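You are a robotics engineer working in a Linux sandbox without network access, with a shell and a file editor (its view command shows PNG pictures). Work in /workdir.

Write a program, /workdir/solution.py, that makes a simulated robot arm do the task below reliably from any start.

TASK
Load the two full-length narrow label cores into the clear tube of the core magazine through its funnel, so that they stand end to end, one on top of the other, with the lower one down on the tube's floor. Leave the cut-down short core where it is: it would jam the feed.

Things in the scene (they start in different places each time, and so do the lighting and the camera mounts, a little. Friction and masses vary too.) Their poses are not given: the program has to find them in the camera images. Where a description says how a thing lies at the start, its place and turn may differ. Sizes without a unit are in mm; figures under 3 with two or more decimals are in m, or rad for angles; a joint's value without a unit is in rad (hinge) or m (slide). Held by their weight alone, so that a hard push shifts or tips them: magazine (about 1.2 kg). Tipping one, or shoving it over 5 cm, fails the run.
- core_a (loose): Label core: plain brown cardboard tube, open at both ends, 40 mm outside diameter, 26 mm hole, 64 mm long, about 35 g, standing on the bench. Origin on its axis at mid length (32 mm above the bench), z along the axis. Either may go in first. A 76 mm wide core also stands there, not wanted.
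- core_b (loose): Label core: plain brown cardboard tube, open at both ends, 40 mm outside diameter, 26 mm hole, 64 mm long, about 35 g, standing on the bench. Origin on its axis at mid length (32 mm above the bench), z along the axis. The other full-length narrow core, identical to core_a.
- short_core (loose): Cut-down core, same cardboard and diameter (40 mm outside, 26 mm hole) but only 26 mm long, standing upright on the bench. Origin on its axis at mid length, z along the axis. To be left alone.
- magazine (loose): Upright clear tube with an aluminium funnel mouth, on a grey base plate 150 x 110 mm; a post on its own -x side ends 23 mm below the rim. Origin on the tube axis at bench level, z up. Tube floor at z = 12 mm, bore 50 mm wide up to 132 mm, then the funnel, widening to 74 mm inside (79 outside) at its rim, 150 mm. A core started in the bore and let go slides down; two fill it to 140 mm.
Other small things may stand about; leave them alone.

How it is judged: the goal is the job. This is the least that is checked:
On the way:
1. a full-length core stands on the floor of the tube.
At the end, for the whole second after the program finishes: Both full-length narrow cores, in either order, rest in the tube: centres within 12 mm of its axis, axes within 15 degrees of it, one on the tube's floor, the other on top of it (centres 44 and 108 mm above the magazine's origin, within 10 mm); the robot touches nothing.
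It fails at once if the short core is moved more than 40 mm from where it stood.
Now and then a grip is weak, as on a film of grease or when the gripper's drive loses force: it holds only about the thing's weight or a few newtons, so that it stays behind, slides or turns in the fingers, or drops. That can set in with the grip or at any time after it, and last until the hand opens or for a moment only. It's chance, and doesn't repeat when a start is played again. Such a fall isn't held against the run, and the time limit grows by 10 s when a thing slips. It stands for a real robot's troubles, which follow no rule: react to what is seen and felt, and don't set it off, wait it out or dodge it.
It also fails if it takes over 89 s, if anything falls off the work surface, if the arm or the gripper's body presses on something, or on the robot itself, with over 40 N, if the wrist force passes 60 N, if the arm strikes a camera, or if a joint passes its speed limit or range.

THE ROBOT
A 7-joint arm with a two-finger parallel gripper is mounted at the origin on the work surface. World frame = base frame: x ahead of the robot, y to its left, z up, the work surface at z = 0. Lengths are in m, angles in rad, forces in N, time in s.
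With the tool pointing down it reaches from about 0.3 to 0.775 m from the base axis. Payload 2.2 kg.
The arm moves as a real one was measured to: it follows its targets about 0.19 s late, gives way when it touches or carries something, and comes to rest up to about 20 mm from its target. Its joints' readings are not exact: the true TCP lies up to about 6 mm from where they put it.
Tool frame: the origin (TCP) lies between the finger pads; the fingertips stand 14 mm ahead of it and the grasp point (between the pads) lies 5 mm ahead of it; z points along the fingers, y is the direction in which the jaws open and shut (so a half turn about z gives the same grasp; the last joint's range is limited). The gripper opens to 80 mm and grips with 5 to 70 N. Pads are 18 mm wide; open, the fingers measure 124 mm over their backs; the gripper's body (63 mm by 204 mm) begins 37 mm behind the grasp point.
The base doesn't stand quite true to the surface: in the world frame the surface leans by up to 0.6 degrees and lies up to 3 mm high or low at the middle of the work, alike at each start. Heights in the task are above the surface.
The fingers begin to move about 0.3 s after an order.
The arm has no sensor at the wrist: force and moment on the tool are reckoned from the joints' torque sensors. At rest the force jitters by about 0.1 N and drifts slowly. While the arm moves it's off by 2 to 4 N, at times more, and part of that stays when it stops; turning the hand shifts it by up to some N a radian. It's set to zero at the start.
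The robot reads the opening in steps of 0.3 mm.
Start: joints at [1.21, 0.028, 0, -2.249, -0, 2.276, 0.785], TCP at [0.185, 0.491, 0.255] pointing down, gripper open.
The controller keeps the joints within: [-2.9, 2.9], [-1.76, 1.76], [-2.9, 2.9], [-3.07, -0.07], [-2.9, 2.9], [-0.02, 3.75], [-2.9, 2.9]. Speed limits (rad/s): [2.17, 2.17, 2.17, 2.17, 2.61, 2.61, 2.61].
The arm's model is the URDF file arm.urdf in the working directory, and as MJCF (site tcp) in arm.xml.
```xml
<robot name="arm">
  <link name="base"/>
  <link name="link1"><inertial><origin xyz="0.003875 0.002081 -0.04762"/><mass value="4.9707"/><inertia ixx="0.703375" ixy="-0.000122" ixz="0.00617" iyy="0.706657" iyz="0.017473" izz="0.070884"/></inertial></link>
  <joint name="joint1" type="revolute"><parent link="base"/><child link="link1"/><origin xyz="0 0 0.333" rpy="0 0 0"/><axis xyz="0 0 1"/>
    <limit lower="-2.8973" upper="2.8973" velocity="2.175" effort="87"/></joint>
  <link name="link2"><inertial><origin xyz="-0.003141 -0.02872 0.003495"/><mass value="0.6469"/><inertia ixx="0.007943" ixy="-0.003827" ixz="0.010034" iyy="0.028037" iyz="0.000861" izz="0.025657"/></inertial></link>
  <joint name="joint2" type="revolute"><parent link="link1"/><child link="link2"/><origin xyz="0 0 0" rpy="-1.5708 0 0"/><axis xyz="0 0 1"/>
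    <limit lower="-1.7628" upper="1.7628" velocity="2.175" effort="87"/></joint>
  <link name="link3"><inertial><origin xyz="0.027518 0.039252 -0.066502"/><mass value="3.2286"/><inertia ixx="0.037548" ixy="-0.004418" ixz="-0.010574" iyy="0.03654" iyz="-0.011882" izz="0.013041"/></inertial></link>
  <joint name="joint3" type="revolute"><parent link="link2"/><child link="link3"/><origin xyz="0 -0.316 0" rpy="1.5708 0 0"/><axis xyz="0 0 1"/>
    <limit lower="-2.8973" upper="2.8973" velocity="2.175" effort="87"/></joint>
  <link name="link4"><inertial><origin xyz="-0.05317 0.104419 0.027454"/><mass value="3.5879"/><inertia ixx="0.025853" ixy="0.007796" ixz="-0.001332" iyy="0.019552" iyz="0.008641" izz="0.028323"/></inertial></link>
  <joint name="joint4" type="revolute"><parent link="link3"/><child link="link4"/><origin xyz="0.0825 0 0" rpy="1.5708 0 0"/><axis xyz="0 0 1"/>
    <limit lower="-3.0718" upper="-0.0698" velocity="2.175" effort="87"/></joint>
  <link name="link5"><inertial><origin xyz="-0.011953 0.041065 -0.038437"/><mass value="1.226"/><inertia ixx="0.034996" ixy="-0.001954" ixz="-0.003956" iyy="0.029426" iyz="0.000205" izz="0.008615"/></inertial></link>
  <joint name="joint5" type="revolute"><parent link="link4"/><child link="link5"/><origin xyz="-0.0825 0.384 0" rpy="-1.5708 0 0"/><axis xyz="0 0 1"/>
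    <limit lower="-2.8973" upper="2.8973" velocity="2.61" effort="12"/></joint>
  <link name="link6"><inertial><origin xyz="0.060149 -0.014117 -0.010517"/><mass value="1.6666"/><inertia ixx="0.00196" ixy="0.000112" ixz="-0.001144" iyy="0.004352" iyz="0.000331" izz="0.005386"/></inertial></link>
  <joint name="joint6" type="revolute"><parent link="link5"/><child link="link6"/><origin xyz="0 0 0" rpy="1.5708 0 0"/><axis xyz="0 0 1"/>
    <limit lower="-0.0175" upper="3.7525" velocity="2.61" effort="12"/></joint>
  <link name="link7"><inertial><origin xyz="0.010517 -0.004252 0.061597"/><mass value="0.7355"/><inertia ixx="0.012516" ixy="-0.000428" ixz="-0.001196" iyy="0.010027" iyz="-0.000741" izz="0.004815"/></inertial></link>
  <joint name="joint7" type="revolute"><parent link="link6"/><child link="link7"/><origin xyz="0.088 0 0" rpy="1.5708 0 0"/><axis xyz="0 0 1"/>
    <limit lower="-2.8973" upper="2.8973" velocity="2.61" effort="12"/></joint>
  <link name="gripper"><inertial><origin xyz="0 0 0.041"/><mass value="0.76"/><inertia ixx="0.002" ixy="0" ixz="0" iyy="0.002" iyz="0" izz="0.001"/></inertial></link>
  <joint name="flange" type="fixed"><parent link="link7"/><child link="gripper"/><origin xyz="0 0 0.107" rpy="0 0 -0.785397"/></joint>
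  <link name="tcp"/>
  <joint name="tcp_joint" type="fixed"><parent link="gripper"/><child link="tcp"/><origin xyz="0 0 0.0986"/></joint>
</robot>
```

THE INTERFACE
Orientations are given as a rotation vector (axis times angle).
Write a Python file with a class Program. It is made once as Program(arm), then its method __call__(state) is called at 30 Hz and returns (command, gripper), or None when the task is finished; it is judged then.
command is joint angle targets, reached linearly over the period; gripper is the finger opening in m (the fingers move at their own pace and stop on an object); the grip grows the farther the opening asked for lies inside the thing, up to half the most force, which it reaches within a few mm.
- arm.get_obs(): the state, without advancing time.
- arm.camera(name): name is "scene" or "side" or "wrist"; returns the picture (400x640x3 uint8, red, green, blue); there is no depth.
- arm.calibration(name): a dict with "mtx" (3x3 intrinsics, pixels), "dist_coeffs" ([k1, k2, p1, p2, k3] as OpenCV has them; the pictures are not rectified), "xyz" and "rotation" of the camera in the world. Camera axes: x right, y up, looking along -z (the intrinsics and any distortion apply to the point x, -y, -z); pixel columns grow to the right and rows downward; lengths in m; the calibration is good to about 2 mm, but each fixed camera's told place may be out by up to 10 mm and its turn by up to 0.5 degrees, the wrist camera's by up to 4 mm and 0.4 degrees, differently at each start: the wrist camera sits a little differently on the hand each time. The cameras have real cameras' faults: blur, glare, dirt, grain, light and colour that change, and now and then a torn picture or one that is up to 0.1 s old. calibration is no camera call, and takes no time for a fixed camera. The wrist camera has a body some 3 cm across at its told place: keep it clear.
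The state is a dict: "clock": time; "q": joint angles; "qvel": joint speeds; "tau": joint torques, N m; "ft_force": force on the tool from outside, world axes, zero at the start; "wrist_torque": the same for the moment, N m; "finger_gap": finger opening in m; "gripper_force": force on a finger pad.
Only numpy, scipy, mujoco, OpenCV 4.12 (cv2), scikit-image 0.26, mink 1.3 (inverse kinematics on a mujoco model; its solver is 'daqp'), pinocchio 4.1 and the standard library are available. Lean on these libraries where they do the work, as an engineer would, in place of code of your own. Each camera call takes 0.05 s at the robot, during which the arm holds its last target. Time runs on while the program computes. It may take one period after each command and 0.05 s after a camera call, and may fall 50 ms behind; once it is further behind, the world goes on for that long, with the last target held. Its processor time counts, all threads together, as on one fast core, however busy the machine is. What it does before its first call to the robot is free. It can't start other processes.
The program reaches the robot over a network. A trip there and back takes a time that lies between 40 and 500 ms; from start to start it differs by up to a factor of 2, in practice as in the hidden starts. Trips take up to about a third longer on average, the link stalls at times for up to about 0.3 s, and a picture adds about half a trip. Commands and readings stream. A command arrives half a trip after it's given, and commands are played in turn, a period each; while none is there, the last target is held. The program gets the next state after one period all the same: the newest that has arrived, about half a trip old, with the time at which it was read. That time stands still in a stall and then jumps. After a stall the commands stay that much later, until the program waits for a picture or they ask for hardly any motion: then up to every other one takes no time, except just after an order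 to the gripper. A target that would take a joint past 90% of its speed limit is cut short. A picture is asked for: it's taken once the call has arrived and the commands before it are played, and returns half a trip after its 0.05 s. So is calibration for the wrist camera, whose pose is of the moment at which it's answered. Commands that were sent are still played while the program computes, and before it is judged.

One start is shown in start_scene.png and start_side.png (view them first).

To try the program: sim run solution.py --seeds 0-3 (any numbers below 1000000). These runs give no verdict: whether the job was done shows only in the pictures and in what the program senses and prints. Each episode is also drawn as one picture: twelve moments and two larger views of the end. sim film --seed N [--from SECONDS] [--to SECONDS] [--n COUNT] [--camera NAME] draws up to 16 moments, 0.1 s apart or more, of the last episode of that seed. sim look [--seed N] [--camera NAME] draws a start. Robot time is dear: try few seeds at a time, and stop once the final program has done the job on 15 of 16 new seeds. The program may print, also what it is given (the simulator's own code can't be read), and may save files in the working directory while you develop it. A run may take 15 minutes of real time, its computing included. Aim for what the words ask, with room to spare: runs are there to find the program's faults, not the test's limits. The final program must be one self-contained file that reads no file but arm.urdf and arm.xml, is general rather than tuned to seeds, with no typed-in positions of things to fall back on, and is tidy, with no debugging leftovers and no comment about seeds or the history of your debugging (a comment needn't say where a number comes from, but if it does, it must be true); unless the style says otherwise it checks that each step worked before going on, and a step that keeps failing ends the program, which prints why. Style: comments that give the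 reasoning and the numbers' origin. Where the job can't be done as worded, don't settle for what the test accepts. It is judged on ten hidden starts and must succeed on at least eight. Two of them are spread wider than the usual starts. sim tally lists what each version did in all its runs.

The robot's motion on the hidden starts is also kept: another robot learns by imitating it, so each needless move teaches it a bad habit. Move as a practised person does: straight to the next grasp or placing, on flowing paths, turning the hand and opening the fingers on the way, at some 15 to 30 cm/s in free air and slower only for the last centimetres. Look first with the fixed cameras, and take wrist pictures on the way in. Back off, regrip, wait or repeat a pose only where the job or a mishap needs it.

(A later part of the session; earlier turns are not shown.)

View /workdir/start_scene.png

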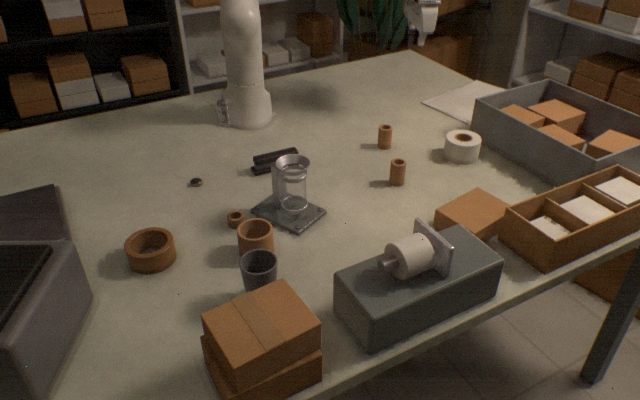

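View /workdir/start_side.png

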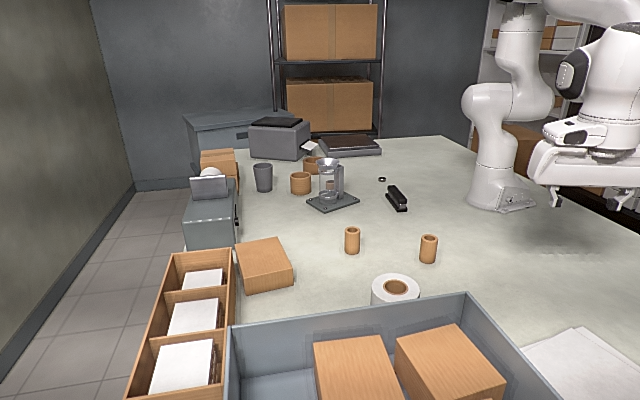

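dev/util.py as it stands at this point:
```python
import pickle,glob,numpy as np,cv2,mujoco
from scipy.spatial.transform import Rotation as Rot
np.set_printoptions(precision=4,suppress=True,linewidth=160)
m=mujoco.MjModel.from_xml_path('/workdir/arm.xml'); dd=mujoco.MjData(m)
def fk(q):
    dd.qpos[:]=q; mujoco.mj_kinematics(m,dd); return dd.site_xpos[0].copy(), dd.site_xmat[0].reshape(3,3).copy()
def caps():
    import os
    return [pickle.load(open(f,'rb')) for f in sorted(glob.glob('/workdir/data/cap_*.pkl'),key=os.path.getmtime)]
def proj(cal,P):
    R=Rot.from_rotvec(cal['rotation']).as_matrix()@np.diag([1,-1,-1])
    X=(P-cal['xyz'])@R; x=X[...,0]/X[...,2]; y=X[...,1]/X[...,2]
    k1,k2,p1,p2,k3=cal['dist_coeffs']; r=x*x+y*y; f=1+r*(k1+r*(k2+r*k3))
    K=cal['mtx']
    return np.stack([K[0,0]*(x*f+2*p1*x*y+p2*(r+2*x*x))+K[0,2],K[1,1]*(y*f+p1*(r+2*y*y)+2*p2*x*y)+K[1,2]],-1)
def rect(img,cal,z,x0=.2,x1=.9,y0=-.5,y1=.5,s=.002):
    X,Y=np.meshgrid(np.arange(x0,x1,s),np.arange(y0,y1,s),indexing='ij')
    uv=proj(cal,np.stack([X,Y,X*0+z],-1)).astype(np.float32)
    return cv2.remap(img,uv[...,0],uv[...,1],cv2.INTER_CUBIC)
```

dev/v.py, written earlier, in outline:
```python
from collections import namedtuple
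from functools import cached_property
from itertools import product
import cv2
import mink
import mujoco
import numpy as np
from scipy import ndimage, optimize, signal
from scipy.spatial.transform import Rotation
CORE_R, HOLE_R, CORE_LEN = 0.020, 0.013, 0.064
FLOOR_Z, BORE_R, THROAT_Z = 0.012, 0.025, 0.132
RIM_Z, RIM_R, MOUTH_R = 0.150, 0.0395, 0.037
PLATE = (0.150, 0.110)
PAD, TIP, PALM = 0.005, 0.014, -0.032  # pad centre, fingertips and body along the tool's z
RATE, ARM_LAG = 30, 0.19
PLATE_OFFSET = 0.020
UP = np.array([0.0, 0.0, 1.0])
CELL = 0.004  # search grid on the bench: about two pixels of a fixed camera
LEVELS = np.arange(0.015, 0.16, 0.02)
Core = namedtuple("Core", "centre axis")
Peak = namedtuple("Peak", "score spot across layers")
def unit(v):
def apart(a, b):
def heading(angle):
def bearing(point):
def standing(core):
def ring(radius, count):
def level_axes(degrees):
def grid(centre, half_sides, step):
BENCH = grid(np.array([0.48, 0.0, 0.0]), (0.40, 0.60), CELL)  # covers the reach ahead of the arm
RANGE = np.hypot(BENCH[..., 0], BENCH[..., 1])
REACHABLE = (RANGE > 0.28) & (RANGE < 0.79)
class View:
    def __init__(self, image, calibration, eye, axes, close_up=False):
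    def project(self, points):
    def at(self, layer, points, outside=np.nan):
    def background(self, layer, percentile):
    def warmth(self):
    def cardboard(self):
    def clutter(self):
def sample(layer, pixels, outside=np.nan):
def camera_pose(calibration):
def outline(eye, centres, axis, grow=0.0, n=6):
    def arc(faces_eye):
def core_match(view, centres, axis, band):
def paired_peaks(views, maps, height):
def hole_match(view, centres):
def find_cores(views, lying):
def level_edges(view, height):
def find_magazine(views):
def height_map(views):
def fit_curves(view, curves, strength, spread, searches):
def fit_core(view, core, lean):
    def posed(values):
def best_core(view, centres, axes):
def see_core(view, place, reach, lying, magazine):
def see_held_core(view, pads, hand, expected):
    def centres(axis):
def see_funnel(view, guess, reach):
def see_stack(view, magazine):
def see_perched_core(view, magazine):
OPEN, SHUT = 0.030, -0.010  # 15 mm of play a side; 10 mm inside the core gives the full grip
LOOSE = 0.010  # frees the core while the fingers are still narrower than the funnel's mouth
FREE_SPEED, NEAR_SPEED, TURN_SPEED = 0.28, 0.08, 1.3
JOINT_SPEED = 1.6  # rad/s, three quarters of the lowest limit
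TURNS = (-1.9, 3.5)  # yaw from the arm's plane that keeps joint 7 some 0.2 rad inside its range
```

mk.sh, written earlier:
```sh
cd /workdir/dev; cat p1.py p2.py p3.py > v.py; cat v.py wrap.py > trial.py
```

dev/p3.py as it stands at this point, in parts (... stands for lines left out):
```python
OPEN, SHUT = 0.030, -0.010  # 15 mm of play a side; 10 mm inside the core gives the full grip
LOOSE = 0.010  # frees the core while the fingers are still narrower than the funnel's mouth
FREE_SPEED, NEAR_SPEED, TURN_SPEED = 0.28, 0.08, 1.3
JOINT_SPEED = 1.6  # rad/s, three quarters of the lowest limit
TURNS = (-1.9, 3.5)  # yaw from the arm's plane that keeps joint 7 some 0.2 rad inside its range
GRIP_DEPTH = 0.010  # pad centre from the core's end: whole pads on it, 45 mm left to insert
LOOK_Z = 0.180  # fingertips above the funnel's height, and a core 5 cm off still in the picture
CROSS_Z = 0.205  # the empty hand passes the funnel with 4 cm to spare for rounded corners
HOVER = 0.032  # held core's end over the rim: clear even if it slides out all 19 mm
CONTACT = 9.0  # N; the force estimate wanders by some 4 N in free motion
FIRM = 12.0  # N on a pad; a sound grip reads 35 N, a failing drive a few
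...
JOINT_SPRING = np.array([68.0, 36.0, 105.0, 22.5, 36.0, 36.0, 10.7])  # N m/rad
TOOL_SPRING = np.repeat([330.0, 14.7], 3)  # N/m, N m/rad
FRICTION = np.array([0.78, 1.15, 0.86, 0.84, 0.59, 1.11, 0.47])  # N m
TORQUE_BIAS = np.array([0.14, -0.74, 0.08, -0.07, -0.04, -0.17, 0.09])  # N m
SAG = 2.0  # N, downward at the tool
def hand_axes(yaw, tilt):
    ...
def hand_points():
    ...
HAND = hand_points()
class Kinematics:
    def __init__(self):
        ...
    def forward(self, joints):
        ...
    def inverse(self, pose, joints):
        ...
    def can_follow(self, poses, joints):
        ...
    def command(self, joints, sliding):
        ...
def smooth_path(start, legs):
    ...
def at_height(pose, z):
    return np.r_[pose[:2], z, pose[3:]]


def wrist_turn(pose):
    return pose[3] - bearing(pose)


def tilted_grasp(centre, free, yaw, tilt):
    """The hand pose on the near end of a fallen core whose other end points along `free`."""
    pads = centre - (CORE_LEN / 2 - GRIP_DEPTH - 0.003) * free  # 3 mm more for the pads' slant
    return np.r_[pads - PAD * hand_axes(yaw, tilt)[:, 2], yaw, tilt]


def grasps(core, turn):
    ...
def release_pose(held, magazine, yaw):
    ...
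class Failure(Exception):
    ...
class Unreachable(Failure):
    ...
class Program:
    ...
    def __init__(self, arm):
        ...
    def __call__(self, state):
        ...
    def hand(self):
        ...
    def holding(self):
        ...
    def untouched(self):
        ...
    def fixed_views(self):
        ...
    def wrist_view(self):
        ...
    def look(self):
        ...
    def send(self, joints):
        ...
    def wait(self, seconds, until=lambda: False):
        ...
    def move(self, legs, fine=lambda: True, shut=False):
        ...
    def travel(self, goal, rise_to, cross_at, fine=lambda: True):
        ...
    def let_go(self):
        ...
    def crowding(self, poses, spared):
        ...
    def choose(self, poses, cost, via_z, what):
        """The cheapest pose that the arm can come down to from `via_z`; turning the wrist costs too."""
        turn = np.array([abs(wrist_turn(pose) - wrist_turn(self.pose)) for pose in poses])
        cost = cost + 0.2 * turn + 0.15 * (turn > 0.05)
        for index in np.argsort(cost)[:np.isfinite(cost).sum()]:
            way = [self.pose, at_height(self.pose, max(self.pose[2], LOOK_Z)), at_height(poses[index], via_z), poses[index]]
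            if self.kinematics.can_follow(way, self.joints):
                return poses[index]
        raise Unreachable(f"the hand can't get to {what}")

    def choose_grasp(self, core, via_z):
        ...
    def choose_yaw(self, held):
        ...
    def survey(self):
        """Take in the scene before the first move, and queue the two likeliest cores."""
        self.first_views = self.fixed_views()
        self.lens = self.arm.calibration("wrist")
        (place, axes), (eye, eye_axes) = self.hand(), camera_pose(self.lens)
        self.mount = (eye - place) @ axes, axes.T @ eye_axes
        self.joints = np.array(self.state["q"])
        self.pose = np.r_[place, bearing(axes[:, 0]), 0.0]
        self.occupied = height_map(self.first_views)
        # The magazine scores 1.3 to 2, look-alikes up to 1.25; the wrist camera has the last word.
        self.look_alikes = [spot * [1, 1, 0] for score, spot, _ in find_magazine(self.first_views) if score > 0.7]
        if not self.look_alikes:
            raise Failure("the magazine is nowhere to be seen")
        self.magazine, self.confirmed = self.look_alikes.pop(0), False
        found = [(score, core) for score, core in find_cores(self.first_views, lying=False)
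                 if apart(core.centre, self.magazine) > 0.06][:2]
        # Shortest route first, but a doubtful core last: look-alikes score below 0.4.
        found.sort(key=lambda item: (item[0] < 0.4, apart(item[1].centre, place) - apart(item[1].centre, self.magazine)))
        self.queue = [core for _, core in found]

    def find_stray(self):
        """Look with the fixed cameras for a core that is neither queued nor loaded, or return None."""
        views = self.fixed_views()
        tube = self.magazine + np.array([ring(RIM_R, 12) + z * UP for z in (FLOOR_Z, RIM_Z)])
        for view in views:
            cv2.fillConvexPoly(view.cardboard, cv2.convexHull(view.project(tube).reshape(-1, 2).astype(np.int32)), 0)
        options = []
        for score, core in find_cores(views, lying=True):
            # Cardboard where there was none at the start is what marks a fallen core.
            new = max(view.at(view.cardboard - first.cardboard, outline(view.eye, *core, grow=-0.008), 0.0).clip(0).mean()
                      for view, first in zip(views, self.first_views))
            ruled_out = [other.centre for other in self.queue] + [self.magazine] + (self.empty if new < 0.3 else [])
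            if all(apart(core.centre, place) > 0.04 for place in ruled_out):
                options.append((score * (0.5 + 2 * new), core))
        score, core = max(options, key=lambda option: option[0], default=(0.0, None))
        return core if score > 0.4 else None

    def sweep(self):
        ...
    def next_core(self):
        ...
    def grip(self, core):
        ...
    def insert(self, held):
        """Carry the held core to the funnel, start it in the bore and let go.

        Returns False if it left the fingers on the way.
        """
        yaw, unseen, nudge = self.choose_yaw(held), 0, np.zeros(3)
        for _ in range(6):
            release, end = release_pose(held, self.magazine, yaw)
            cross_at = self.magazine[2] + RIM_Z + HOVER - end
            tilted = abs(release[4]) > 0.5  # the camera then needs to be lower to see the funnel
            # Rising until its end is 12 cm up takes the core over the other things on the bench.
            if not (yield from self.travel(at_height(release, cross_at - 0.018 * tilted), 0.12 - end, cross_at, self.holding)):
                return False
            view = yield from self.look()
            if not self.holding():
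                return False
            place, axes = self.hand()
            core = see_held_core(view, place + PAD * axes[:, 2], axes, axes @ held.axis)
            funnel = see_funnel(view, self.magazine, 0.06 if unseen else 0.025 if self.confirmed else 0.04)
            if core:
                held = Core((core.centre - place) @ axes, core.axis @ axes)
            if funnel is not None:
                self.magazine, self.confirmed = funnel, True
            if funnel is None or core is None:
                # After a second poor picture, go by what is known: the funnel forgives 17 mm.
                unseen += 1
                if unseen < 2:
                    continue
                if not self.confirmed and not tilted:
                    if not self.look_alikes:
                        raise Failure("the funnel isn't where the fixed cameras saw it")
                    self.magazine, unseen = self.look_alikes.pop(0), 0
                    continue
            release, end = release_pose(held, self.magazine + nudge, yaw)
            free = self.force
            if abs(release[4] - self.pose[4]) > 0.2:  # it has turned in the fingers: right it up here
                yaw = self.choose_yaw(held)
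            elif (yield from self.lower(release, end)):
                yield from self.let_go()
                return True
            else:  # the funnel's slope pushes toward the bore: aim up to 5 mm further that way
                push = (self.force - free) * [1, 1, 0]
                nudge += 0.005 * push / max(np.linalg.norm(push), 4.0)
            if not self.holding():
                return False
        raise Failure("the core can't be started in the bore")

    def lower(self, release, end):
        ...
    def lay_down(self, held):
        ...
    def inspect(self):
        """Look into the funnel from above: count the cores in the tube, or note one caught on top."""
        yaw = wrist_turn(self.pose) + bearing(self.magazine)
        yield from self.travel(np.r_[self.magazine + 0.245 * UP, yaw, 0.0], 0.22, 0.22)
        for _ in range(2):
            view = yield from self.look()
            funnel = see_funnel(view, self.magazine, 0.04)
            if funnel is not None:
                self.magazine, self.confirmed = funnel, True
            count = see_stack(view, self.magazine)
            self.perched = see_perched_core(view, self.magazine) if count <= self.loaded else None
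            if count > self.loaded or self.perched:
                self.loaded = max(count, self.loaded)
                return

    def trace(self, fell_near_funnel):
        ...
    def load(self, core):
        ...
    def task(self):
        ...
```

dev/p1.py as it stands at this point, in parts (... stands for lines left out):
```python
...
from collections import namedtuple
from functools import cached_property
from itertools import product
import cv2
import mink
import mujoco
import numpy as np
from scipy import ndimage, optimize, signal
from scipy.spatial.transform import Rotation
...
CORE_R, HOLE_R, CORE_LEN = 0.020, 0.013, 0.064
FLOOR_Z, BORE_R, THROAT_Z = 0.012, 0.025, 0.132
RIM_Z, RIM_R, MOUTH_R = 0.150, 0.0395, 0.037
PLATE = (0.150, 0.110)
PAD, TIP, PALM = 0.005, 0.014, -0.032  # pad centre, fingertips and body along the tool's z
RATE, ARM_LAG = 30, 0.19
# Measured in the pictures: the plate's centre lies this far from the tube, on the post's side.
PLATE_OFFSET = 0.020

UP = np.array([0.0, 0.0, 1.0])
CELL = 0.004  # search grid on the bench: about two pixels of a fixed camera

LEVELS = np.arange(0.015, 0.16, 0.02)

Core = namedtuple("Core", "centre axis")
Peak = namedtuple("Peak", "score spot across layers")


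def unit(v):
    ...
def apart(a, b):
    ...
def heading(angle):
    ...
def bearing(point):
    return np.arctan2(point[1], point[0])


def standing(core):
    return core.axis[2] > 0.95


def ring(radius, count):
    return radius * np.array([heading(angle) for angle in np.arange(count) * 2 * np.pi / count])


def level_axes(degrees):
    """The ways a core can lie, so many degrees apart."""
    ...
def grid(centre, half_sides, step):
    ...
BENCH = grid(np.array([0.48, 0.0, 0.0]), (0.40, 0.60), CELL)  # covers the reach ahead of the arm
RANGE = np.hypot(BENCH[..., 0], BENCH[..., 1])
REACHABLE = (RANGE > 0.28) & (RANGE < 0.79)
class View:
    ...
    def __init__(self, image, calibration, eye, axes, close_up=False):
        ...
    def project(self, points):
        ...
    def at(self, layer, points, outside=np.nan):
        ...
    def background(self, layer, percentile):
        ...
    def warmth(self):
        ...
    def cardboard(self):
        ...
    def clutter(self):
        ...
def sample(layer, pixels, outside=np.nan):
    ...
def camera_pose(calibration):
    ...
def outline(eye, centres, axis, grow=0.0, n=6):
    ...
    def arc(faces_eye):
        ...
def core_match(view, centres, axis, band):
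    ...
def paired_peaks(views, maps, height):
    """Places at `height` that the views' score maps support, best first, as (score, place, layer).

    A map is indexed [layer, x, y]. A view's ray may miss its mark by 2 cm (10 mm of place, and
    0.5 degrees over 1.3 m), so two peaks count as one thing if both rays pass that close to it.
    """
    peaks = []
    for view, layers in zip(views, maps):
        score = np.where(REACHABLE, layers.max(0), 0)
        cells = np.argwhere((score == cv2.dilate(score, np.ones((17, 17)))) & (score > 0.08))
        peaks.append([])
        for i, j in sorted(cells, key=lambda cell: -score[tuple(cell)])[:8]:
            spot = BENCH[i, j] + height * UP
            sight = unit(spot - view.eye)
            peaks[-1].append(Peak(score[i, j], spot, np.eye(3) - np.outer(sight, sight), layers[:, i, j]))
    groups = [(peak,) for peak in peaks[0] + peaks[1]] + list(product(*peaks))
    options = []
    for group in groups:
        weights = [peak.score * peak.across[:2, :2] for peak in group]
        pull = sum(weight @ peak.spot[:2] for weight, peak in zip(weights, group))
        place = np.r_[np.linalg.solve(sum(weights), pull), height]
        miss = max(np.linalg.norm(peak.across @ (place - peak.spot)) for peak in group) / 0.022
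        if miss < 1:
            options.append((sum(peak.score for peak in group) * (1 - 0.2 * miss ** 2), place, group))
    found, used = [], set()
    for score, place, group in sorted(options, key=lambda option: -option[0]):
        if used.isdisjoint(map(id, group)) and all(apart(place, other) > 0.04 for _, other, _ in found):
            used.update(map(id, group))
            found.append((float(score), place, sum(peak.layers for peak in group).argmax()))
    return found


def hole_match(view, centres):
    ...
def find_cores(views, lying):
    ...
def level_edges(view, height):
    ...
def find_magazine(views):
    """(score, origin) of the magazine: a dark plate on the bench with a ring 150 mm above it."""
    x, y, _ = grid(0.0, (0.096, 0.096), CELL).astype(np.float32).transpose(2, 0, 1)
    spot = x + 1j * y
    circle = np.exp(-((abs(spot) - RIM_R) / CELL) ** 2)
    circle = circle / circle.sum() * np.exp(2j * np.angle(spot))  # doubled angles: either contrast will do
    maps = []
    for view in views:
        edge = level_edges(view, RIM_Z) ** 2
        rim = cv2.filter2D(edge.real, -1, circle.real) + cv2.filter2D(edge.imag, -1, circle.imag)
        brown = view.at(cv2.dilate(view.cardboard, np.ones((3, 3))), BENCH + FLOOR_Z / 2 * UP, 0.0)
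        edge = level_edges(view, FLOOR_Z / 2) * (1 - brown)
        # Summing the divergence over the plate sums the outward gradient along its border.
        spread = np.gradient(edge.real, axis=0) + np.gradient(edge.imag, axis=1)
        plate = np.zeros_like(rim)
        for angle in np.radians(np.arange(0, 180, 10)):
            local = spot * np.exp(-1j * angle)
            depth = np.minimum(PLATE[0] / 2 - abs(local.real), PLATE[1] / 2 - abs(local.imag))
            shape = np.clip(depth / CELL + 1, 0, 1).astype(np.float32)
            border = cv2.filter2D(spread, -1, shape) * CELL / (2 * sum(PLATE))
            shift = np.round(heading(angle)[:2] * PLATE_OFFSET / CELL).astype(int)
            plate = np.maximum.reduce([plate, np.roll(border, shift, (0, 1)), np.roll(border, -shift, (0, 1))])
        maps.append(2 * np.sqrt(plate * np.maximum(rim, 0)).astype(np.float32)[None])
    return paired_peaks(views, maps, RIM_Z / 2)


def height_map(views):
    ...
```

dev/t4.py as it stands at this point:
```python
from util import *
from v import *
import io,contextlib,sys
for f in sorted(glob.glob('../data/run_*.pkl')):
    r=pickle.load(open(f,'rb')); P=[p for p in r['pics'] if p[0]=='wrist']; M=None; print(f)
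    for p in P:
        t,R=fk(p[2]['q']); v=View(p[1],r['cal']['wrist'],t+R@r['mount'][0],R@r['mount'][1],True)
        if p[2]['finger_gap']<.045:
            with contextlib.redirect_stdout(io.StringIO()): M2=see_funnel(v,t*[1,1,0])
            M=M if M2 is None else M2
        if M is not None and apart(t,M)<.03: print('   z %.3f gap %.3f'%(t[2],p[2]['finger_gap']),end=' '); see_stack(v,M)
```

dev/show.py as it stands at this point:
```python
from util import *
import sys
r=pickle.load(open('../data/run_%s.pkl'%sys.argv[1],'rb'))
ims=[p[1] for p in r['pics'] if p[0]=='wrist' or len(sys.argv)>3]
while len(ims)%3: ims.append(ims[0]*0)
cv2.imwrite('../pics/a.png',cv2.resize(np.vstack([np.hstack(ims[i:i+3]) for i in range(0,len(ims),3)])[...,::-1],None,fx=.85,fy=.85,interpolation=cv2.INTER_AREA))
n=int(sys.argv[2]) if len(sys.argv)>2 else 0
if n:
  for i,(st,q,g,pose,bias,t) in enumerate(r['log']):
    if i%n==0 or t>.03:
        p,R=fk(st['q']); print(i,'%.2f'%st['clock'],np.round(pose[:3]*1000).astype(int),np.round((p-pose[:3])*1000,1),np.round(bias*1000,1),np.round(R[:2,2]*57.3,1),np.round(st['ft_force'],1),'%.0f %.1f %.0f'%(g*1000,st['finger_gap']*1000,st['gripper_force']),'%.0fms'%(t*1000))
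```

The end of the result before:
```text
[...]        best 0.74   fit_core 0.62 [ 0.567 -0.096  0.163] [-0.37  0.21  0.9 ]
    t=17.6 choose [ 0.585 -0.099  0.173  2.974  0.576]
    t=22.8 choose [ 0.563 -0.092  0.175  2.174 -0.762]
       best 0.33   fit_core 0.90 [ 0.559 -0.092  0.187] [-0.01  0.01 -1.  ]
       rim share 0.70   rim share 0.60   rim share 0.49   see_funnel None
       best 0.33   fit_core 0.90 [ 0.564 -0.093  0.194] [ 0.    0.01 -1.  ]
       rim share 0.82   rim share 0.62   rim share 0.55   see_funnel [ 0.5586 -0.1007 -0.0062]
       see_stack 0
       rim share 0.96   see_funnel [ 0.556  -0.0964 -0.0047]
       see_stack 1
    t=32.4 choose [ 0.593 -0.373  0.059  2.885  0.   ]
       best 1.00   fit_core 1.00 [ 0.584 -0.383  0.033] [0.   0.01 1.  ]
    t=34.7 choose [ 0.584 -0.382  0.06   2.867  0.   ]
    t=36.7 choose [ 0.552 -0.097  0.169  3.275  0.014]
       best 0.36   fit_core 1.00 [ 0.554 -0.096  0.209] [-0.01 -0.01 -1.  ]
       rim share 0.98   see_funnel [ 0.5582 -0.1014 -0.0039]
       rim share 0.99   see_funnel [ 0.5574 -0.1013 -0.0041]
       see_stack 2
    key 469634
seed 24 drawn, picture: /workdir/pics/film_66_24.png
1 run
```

```bash
cd /workdir/dev; python - <<'E'
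import re
def sub(f,a,b):
    s=open(f).read(); assert a in s,a; open(f,'w').write(s.replace(a,b))
sub('p3.py','The magazine scores 1.3 to 2, look-alikes up to 1.25;','The magazine scores 1.25 to 2, look-alikes up to 1.2;')
sub('p1.py','''two pixels of a fixed camera

LEVELS = np.arange(0.015, 0.16, 0.02)
''','''two pixels of a fixed camera
LEVELS = np.arange(0.015, 0.16, 0.02)  # heights of the obstacle map, up to the funnel's rim
''')
sub('p1.py','''"""(score, origin) of the magazine: a dark plate on the bench with a ring 150 mm above it."""''','''"""Likely magazines, as paired_peaks lists them: a dark plate with a ring 150 mm above it."""''')
E
sh mk.sh; awk 'length>118{print FILENAME":"FNR": "length": "$0}' p1.py p2.py p3.py; python -m pyflakes v.py 2>&1 | head; python - <<'E'
import re,collections
s=open('v.py').read()
c=collections.Counter(re.findall(r'[A-Za-z_]\w*',s))
names=re.findall(r'^\s*def (\w+)',s,re.M)+re.findall(r'\b([A-Z][A-Z_]+)\b',s)+re.findall(r'self\.(\w+)',s)
print({n for n in names if c[n]<2})
E
wc -l v.py
```

```text
p3.py:151: 120:         options = [(pose + [0, 0, 0, lap * 2 * np.pi, 0], drawback) for pose, drawback in options for lap in (-1, 0, 1)]
p3.py:307: 124:             way = [self.pose, at_height(self.pose, max(self.pose[2], LOOK_Z)), at_height(poses[index], via_z), poses[index]]
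p3.py:314: 122:         tried = [sum(apart(pose[:3], other[:3]) < 0.03 and hand_axes(*pose[3:])[:, 0] @ hand_axes(*other[3:])[:, 0] > 0.97
p3.py:316: 119:         return self.choose(poses, self.crowding(poses, core.centre) + 3 * np.array(tried) + drawbacks, via_z, "a core")
p3.py:344: 121:         found.sort(key=lambda item: (item[0] < 0.4, apart(item[1].centre, place) - apart(item[1].centre, self.magazine)))
p3.py:356: 122:             new = max(view.at(view.cardboard - first.cardboard, outline(view.eye, *core, grow=-0.008), 0.0).clip(0).mean()
p3.py:406: 122:         legs = [(at_height(grasp, grasp[2] + 0.06), 0.22), (at_height(grasp, grasp[2] + slow), 0.18), (grasp, NEAR_SPEED)]
p3.py:441: 127:             if not (yield from self.travel(at_height(release, cross_at - 0.018 * tilted), 0.12 - end, cross_at, self.holding)):
{'TCP', 'ZXY', 'MORPH_CLOSE', '__call__', 'INTER_LINEAR', 'INTER_AREA'}
1020 v.py
```

```bash
cd /workdir/dev; cat > t15.py <<'E'
from util import *
import v as vv; from v import *
import glob
ims=[]
for f in sorted(glob.glob('../data/run_*.pkl')):
    r=pickle.load(open(f,'rb'))
    if 'mount' not in r: continue
    P=r['pics']
    for k,p in enumerate(P):
        if p[0]!='wrist' or k<3 or P[k-1][0]!='wrist': continue
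        t,R=fk(p[2]['q'])
        if not(.16<t[2]<.19 and .045<p[2]['finger_gap']<.055 and R[2,2]<-.95): continue
        t0,R0=fk(P[k-1][2]['q']); v0=View(P[k-1][1],r['cal']['wrist'],t0+R0@r['mount'][0],R0@r['mount'][1],True)
        M=see_funnel(v0,np.r_[t[:2],0],.04)
        if M is None: continue
        v=View(p[1],r['cal']['wrist'],t+R@r['mount'][0],R@r['mount'][1],True)
        n=see_stack(v,M); print(f,k,n,t.round(3))
        a=p[1].copy()
        for u in v.project(M+(FLOOR_Z+CORE_LEN)*UP+ring(HOLE_R,16)): cv2.circle(a,tuple(u.astype(int).tolist()),2,(0,255,0),-1)
        cv2.putText(a,f[-10:-4]+' %d'%n,(170,30),0,1,(255,0,0),2); ims.append(a[:300,160:520])
while len(ims)%5: ims.append(ims[0]*0)
cv2.imwrite('../pics/a.png',np.vstack([np.hstack(ims[i:i+5]) for i in range(0,len(ims),5)])[...,::-1])
E
python t15.py
```

View /workdir/pics/a.png

```text
../data/run_093214.pkl 4 1 [ 0.649 -0.011  0.176]
../data/run_123531.pkl 4 1 [ 0.543 -0.019  0.17 ]
../data/run_162412.pkl 4 1 [ 0.614 -0.011  0.175]
../data/run_223854.pkl 4 1 [0.614 0.028 0.173]
../data/run_224957.pkl 4 1 [ 0.654 -0.08   0.172]
../data/run_301897.pkl 9 1 [ 0.627 -0.01   0.175]
../data/run_391648.pkl 4 1 [ 0.576 -0.156  0.173]
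../data/run_447648.pkl 4 1 [ 0.703 -0.054  0.171]
../data/run_502347.pkl 7 1 [ 0.423 -0.111  0.17 ]
../data/run_527147.pkl 4 1 [0.656 0.024 0.167]
../data/run_609726.pkl 4 1 [ 0.691 -0.024  0.173]
../data/run_656844.pkl 5 1 [0.572 0.007 0.174]
../data/run_863287.pkl 4 1 [0.461 0.029 0.175]
../data/run_937048.pkl 4 1 [0.683 0.016 0.171]
```

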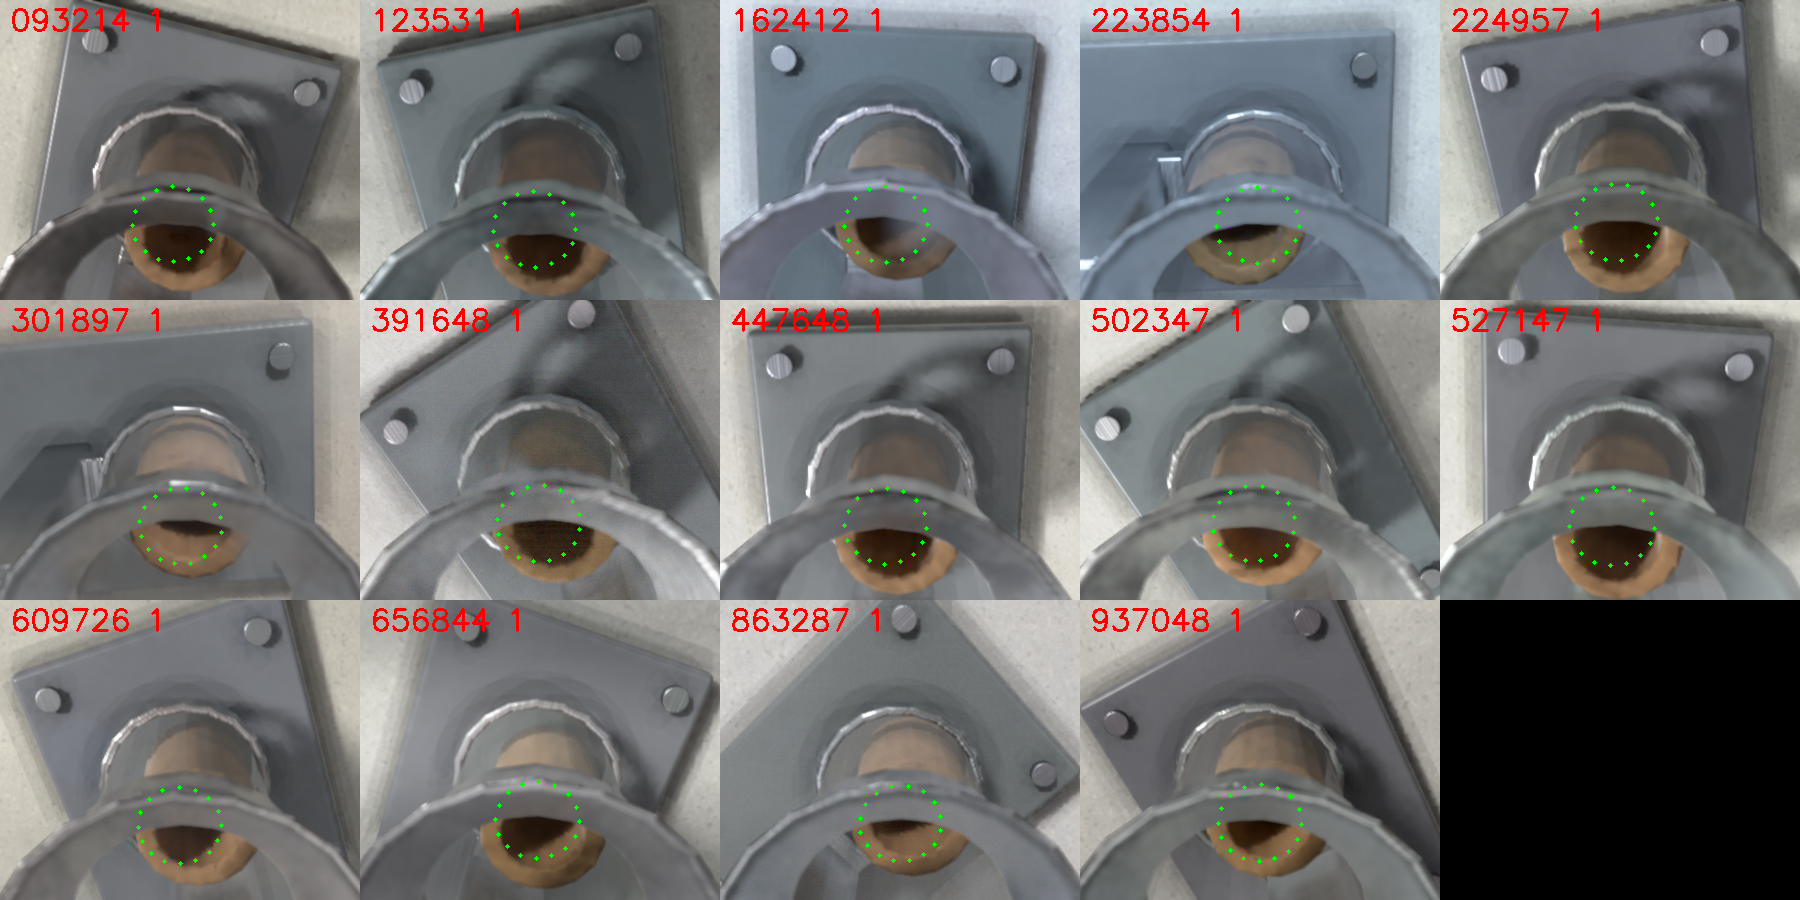

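```bash
cd /workdir/dev; python - <<'E'
def sub(f,a,b):
    s=open(f).read(); assert a in s,a; open(f,'w').write(s.replace(a,b))
f='p3.py'
sub(f,'''        options = [(pose + [0, 0, 0, lap * 2 * np.pi, 0], drawback) for pose, drawback in options for lap in (-1, 0, 1)]''',
'''        options = [(pose + [0, 0, 0, lap * 2 * np.pi, 0], drawback)
                   for pose, drawback in options for lap in (-1, 0, 1)]''')
sub(f,'''        for index in np.argsort(cost)[:np.isfinite(cost).sum()]:
            way = [self.pose, at_height(self.pose, max(self.pose[2], LOOK_Z)), at_height(poses[index], via_z), poses[index]]
''','''        raised = at_height(self.pose, max(self.pose[2], LOOK_Z))
        for index in np.argsort(cost)[:np.isfinite(cost).sum()]:
            way = [self.pose, raised, at_height(poses[index], via_z), poses[index]]
''')
sub(f,'''        tried = [sum(apart(pose[:3], other[:3]) < 0.03 and hand_axes(*pose[3:])[:, 0] @ hand_axes(*other[3:])[:, 0] > 0.97
                     for other in self.blocked) for pose in poses]
        return self.choose(poses, self.crowding(poses, core.centre) + 3 * np.array(tried) + drawbacks, via_z, "a core")
''','''        tried = np.array([sum(alike(pose, other) for other in self.blocked) for pose in poses])
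        return self.choose(poses, self.crowding(poses, core.centre) + 3 * tried + drawbacks, via_z, "a core")
''')
sub(f,'''def tilted_grasp(''','''def alike(pose, other):
    """Whether two hand poses are within 3 cm and some 14 degrees of each other."""
    return apart(pose[:3], other[:3]) < 0.03 and hand_axes(*pose[3:])[:, 0] @ hand_axes(*other[3:])[:, 0] > 0.97


def tilted_grasp(''')
sub(f,'''        found.sort(key=lambda item: (item[0] < 0.4, apart(item[1].centre, place) - apart(item[1].centre, self.magazine)))
''','''        found.sort(key=lambda item: (item[0] < 0.4,
                                     apart(item[1].centre, place) - apart(item[1].centre, self.magazine)))
''')
sub(f,'''            new = max(view.at(view.cardboard - first.cardboard, outline(view.eye, *core, grow=-0.008), 0.0).clip(0).mean()
                      for view, first in zip(views, self.first_views))
''','''            new = max(view.at(gain, outline(view.eye, *core, grow=-0.008), 0.0).clip(0).mean()
                      for view, gain in zip(views, gains))
''')
sub(f,'''        options = []
        for score, core in find_cores(views, lying=True):
            # Cardboard where there was none at the start is what marks a fallen core.
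''','''        # Cardboard where there was none at the start is what marks a fallen core.
        gains = [view.cardboard - first.cardboard for view, first in zip(views, self.first_views)]
        options = []
        for score, core in find_cores(views, lying=True):
''')
sub(f,'''        legs = [(at_height(grasp, grasp[2] + 0.06), 0.22), (at_height(grasp, grasp[2] + slow), 0.18), (grasp, NEAR_SPEED)]
''','''        legs = [(at_height(grasp, grasp[2] + above), speed)
                for above, speed in ((0.06, 0.22), (slow, 0.18), (0.0, NEAR_SPEED))]
''')
sub(f,'''            # Rising until its end is 12 cm up takes the core over the other things on the bench.
            if not (yield from self.travel(at_height(release, cross_at - 0.018 * tilted), 0.12 - end, cross_at, self.holding)):
''','''            hover = at_height(release, cross_at - 0.018 * tilted)
            # Rising until its end is 12 cm up takes the core over the other things on the bench.
            if not (yield from self.travel(hover, 0.12 - end, cross_at, self.holding)):
''')
sub(f,'''            funnel = see_funnel(view, self.magazine, 0.04)
''','''            funnel = see_funnel(view, self.magazine, 0.02 if self.confirmed else 0.04)
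''')
sub('p1.py','''def ring(radius, count):''','''def ring(radius, count):''')
E
sh mk.sh; python t10.py | tail -2; cp v.py ../solution.py; cd ..; grep -n -i -E "seed|debug|print" solution.py; sim run solution.py --seeds 100-103
```

```text
Counter({'ok': 240})
regrips 91 mean frames 358.20416666666665 cpu 0.9415492699999994 err 0.008535422645696712
653:            print(f"Stopped with {self.loaded} of 2 cores loaded: {reason}")
878:                print("The grip feels weak; gripping again.")
882:        print("The grasp failed; looking again.")
1014:        print("The core slipped from the fingers; looking for it.")
seed 100: ran (21.61 s, 0.57 s of it while the program computed)
  peaks (forces smoothed over 0.04 s; joint_speed as a share of its limit): {'wrist_N': 1.9, 'joint_speed': 0.3}
seed 101: ran (21.57 s, 0.39 s of it while the program computed)
  peaks (forces smoothed over 0.04 s; joint_speed as a share of its limit): {'wrist_N': 1.88, 'joint_speed': 0.29}
seed 102: ran (23.17 s, 0.47 s of it while the program computed)
  peaks (forces smoothed over 0.04 s; joint_speed as a share of its limit): {'wrist_N': 1.86, 'joint_speed': 0.53}
seed 103: ran (23.86 s, 0.52 s of it while the program computed)
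  peaks (forces smoothed over 0.04 s; joint_speed as a share of its limit): {'wrist_N': 2.08, 'joint_speed': 0.36}
seed 100 drawn, picture: /workdir/pics/film_70_100.png
seed 101 drawn, picture: /workdir/pics/film_70_101.png
seed 102 drawn, picture: /workdir/pics/film_70_102.png
seed 103 drawn, picture: /workdir/pics/film_70_103.png
4 run
```

View /workdir/pics/film_70_100.png

View /workdir/pics/film_70_101.png

View /workdir/pics/film_70_102.png

View /workdir/pics/film_70_103.png

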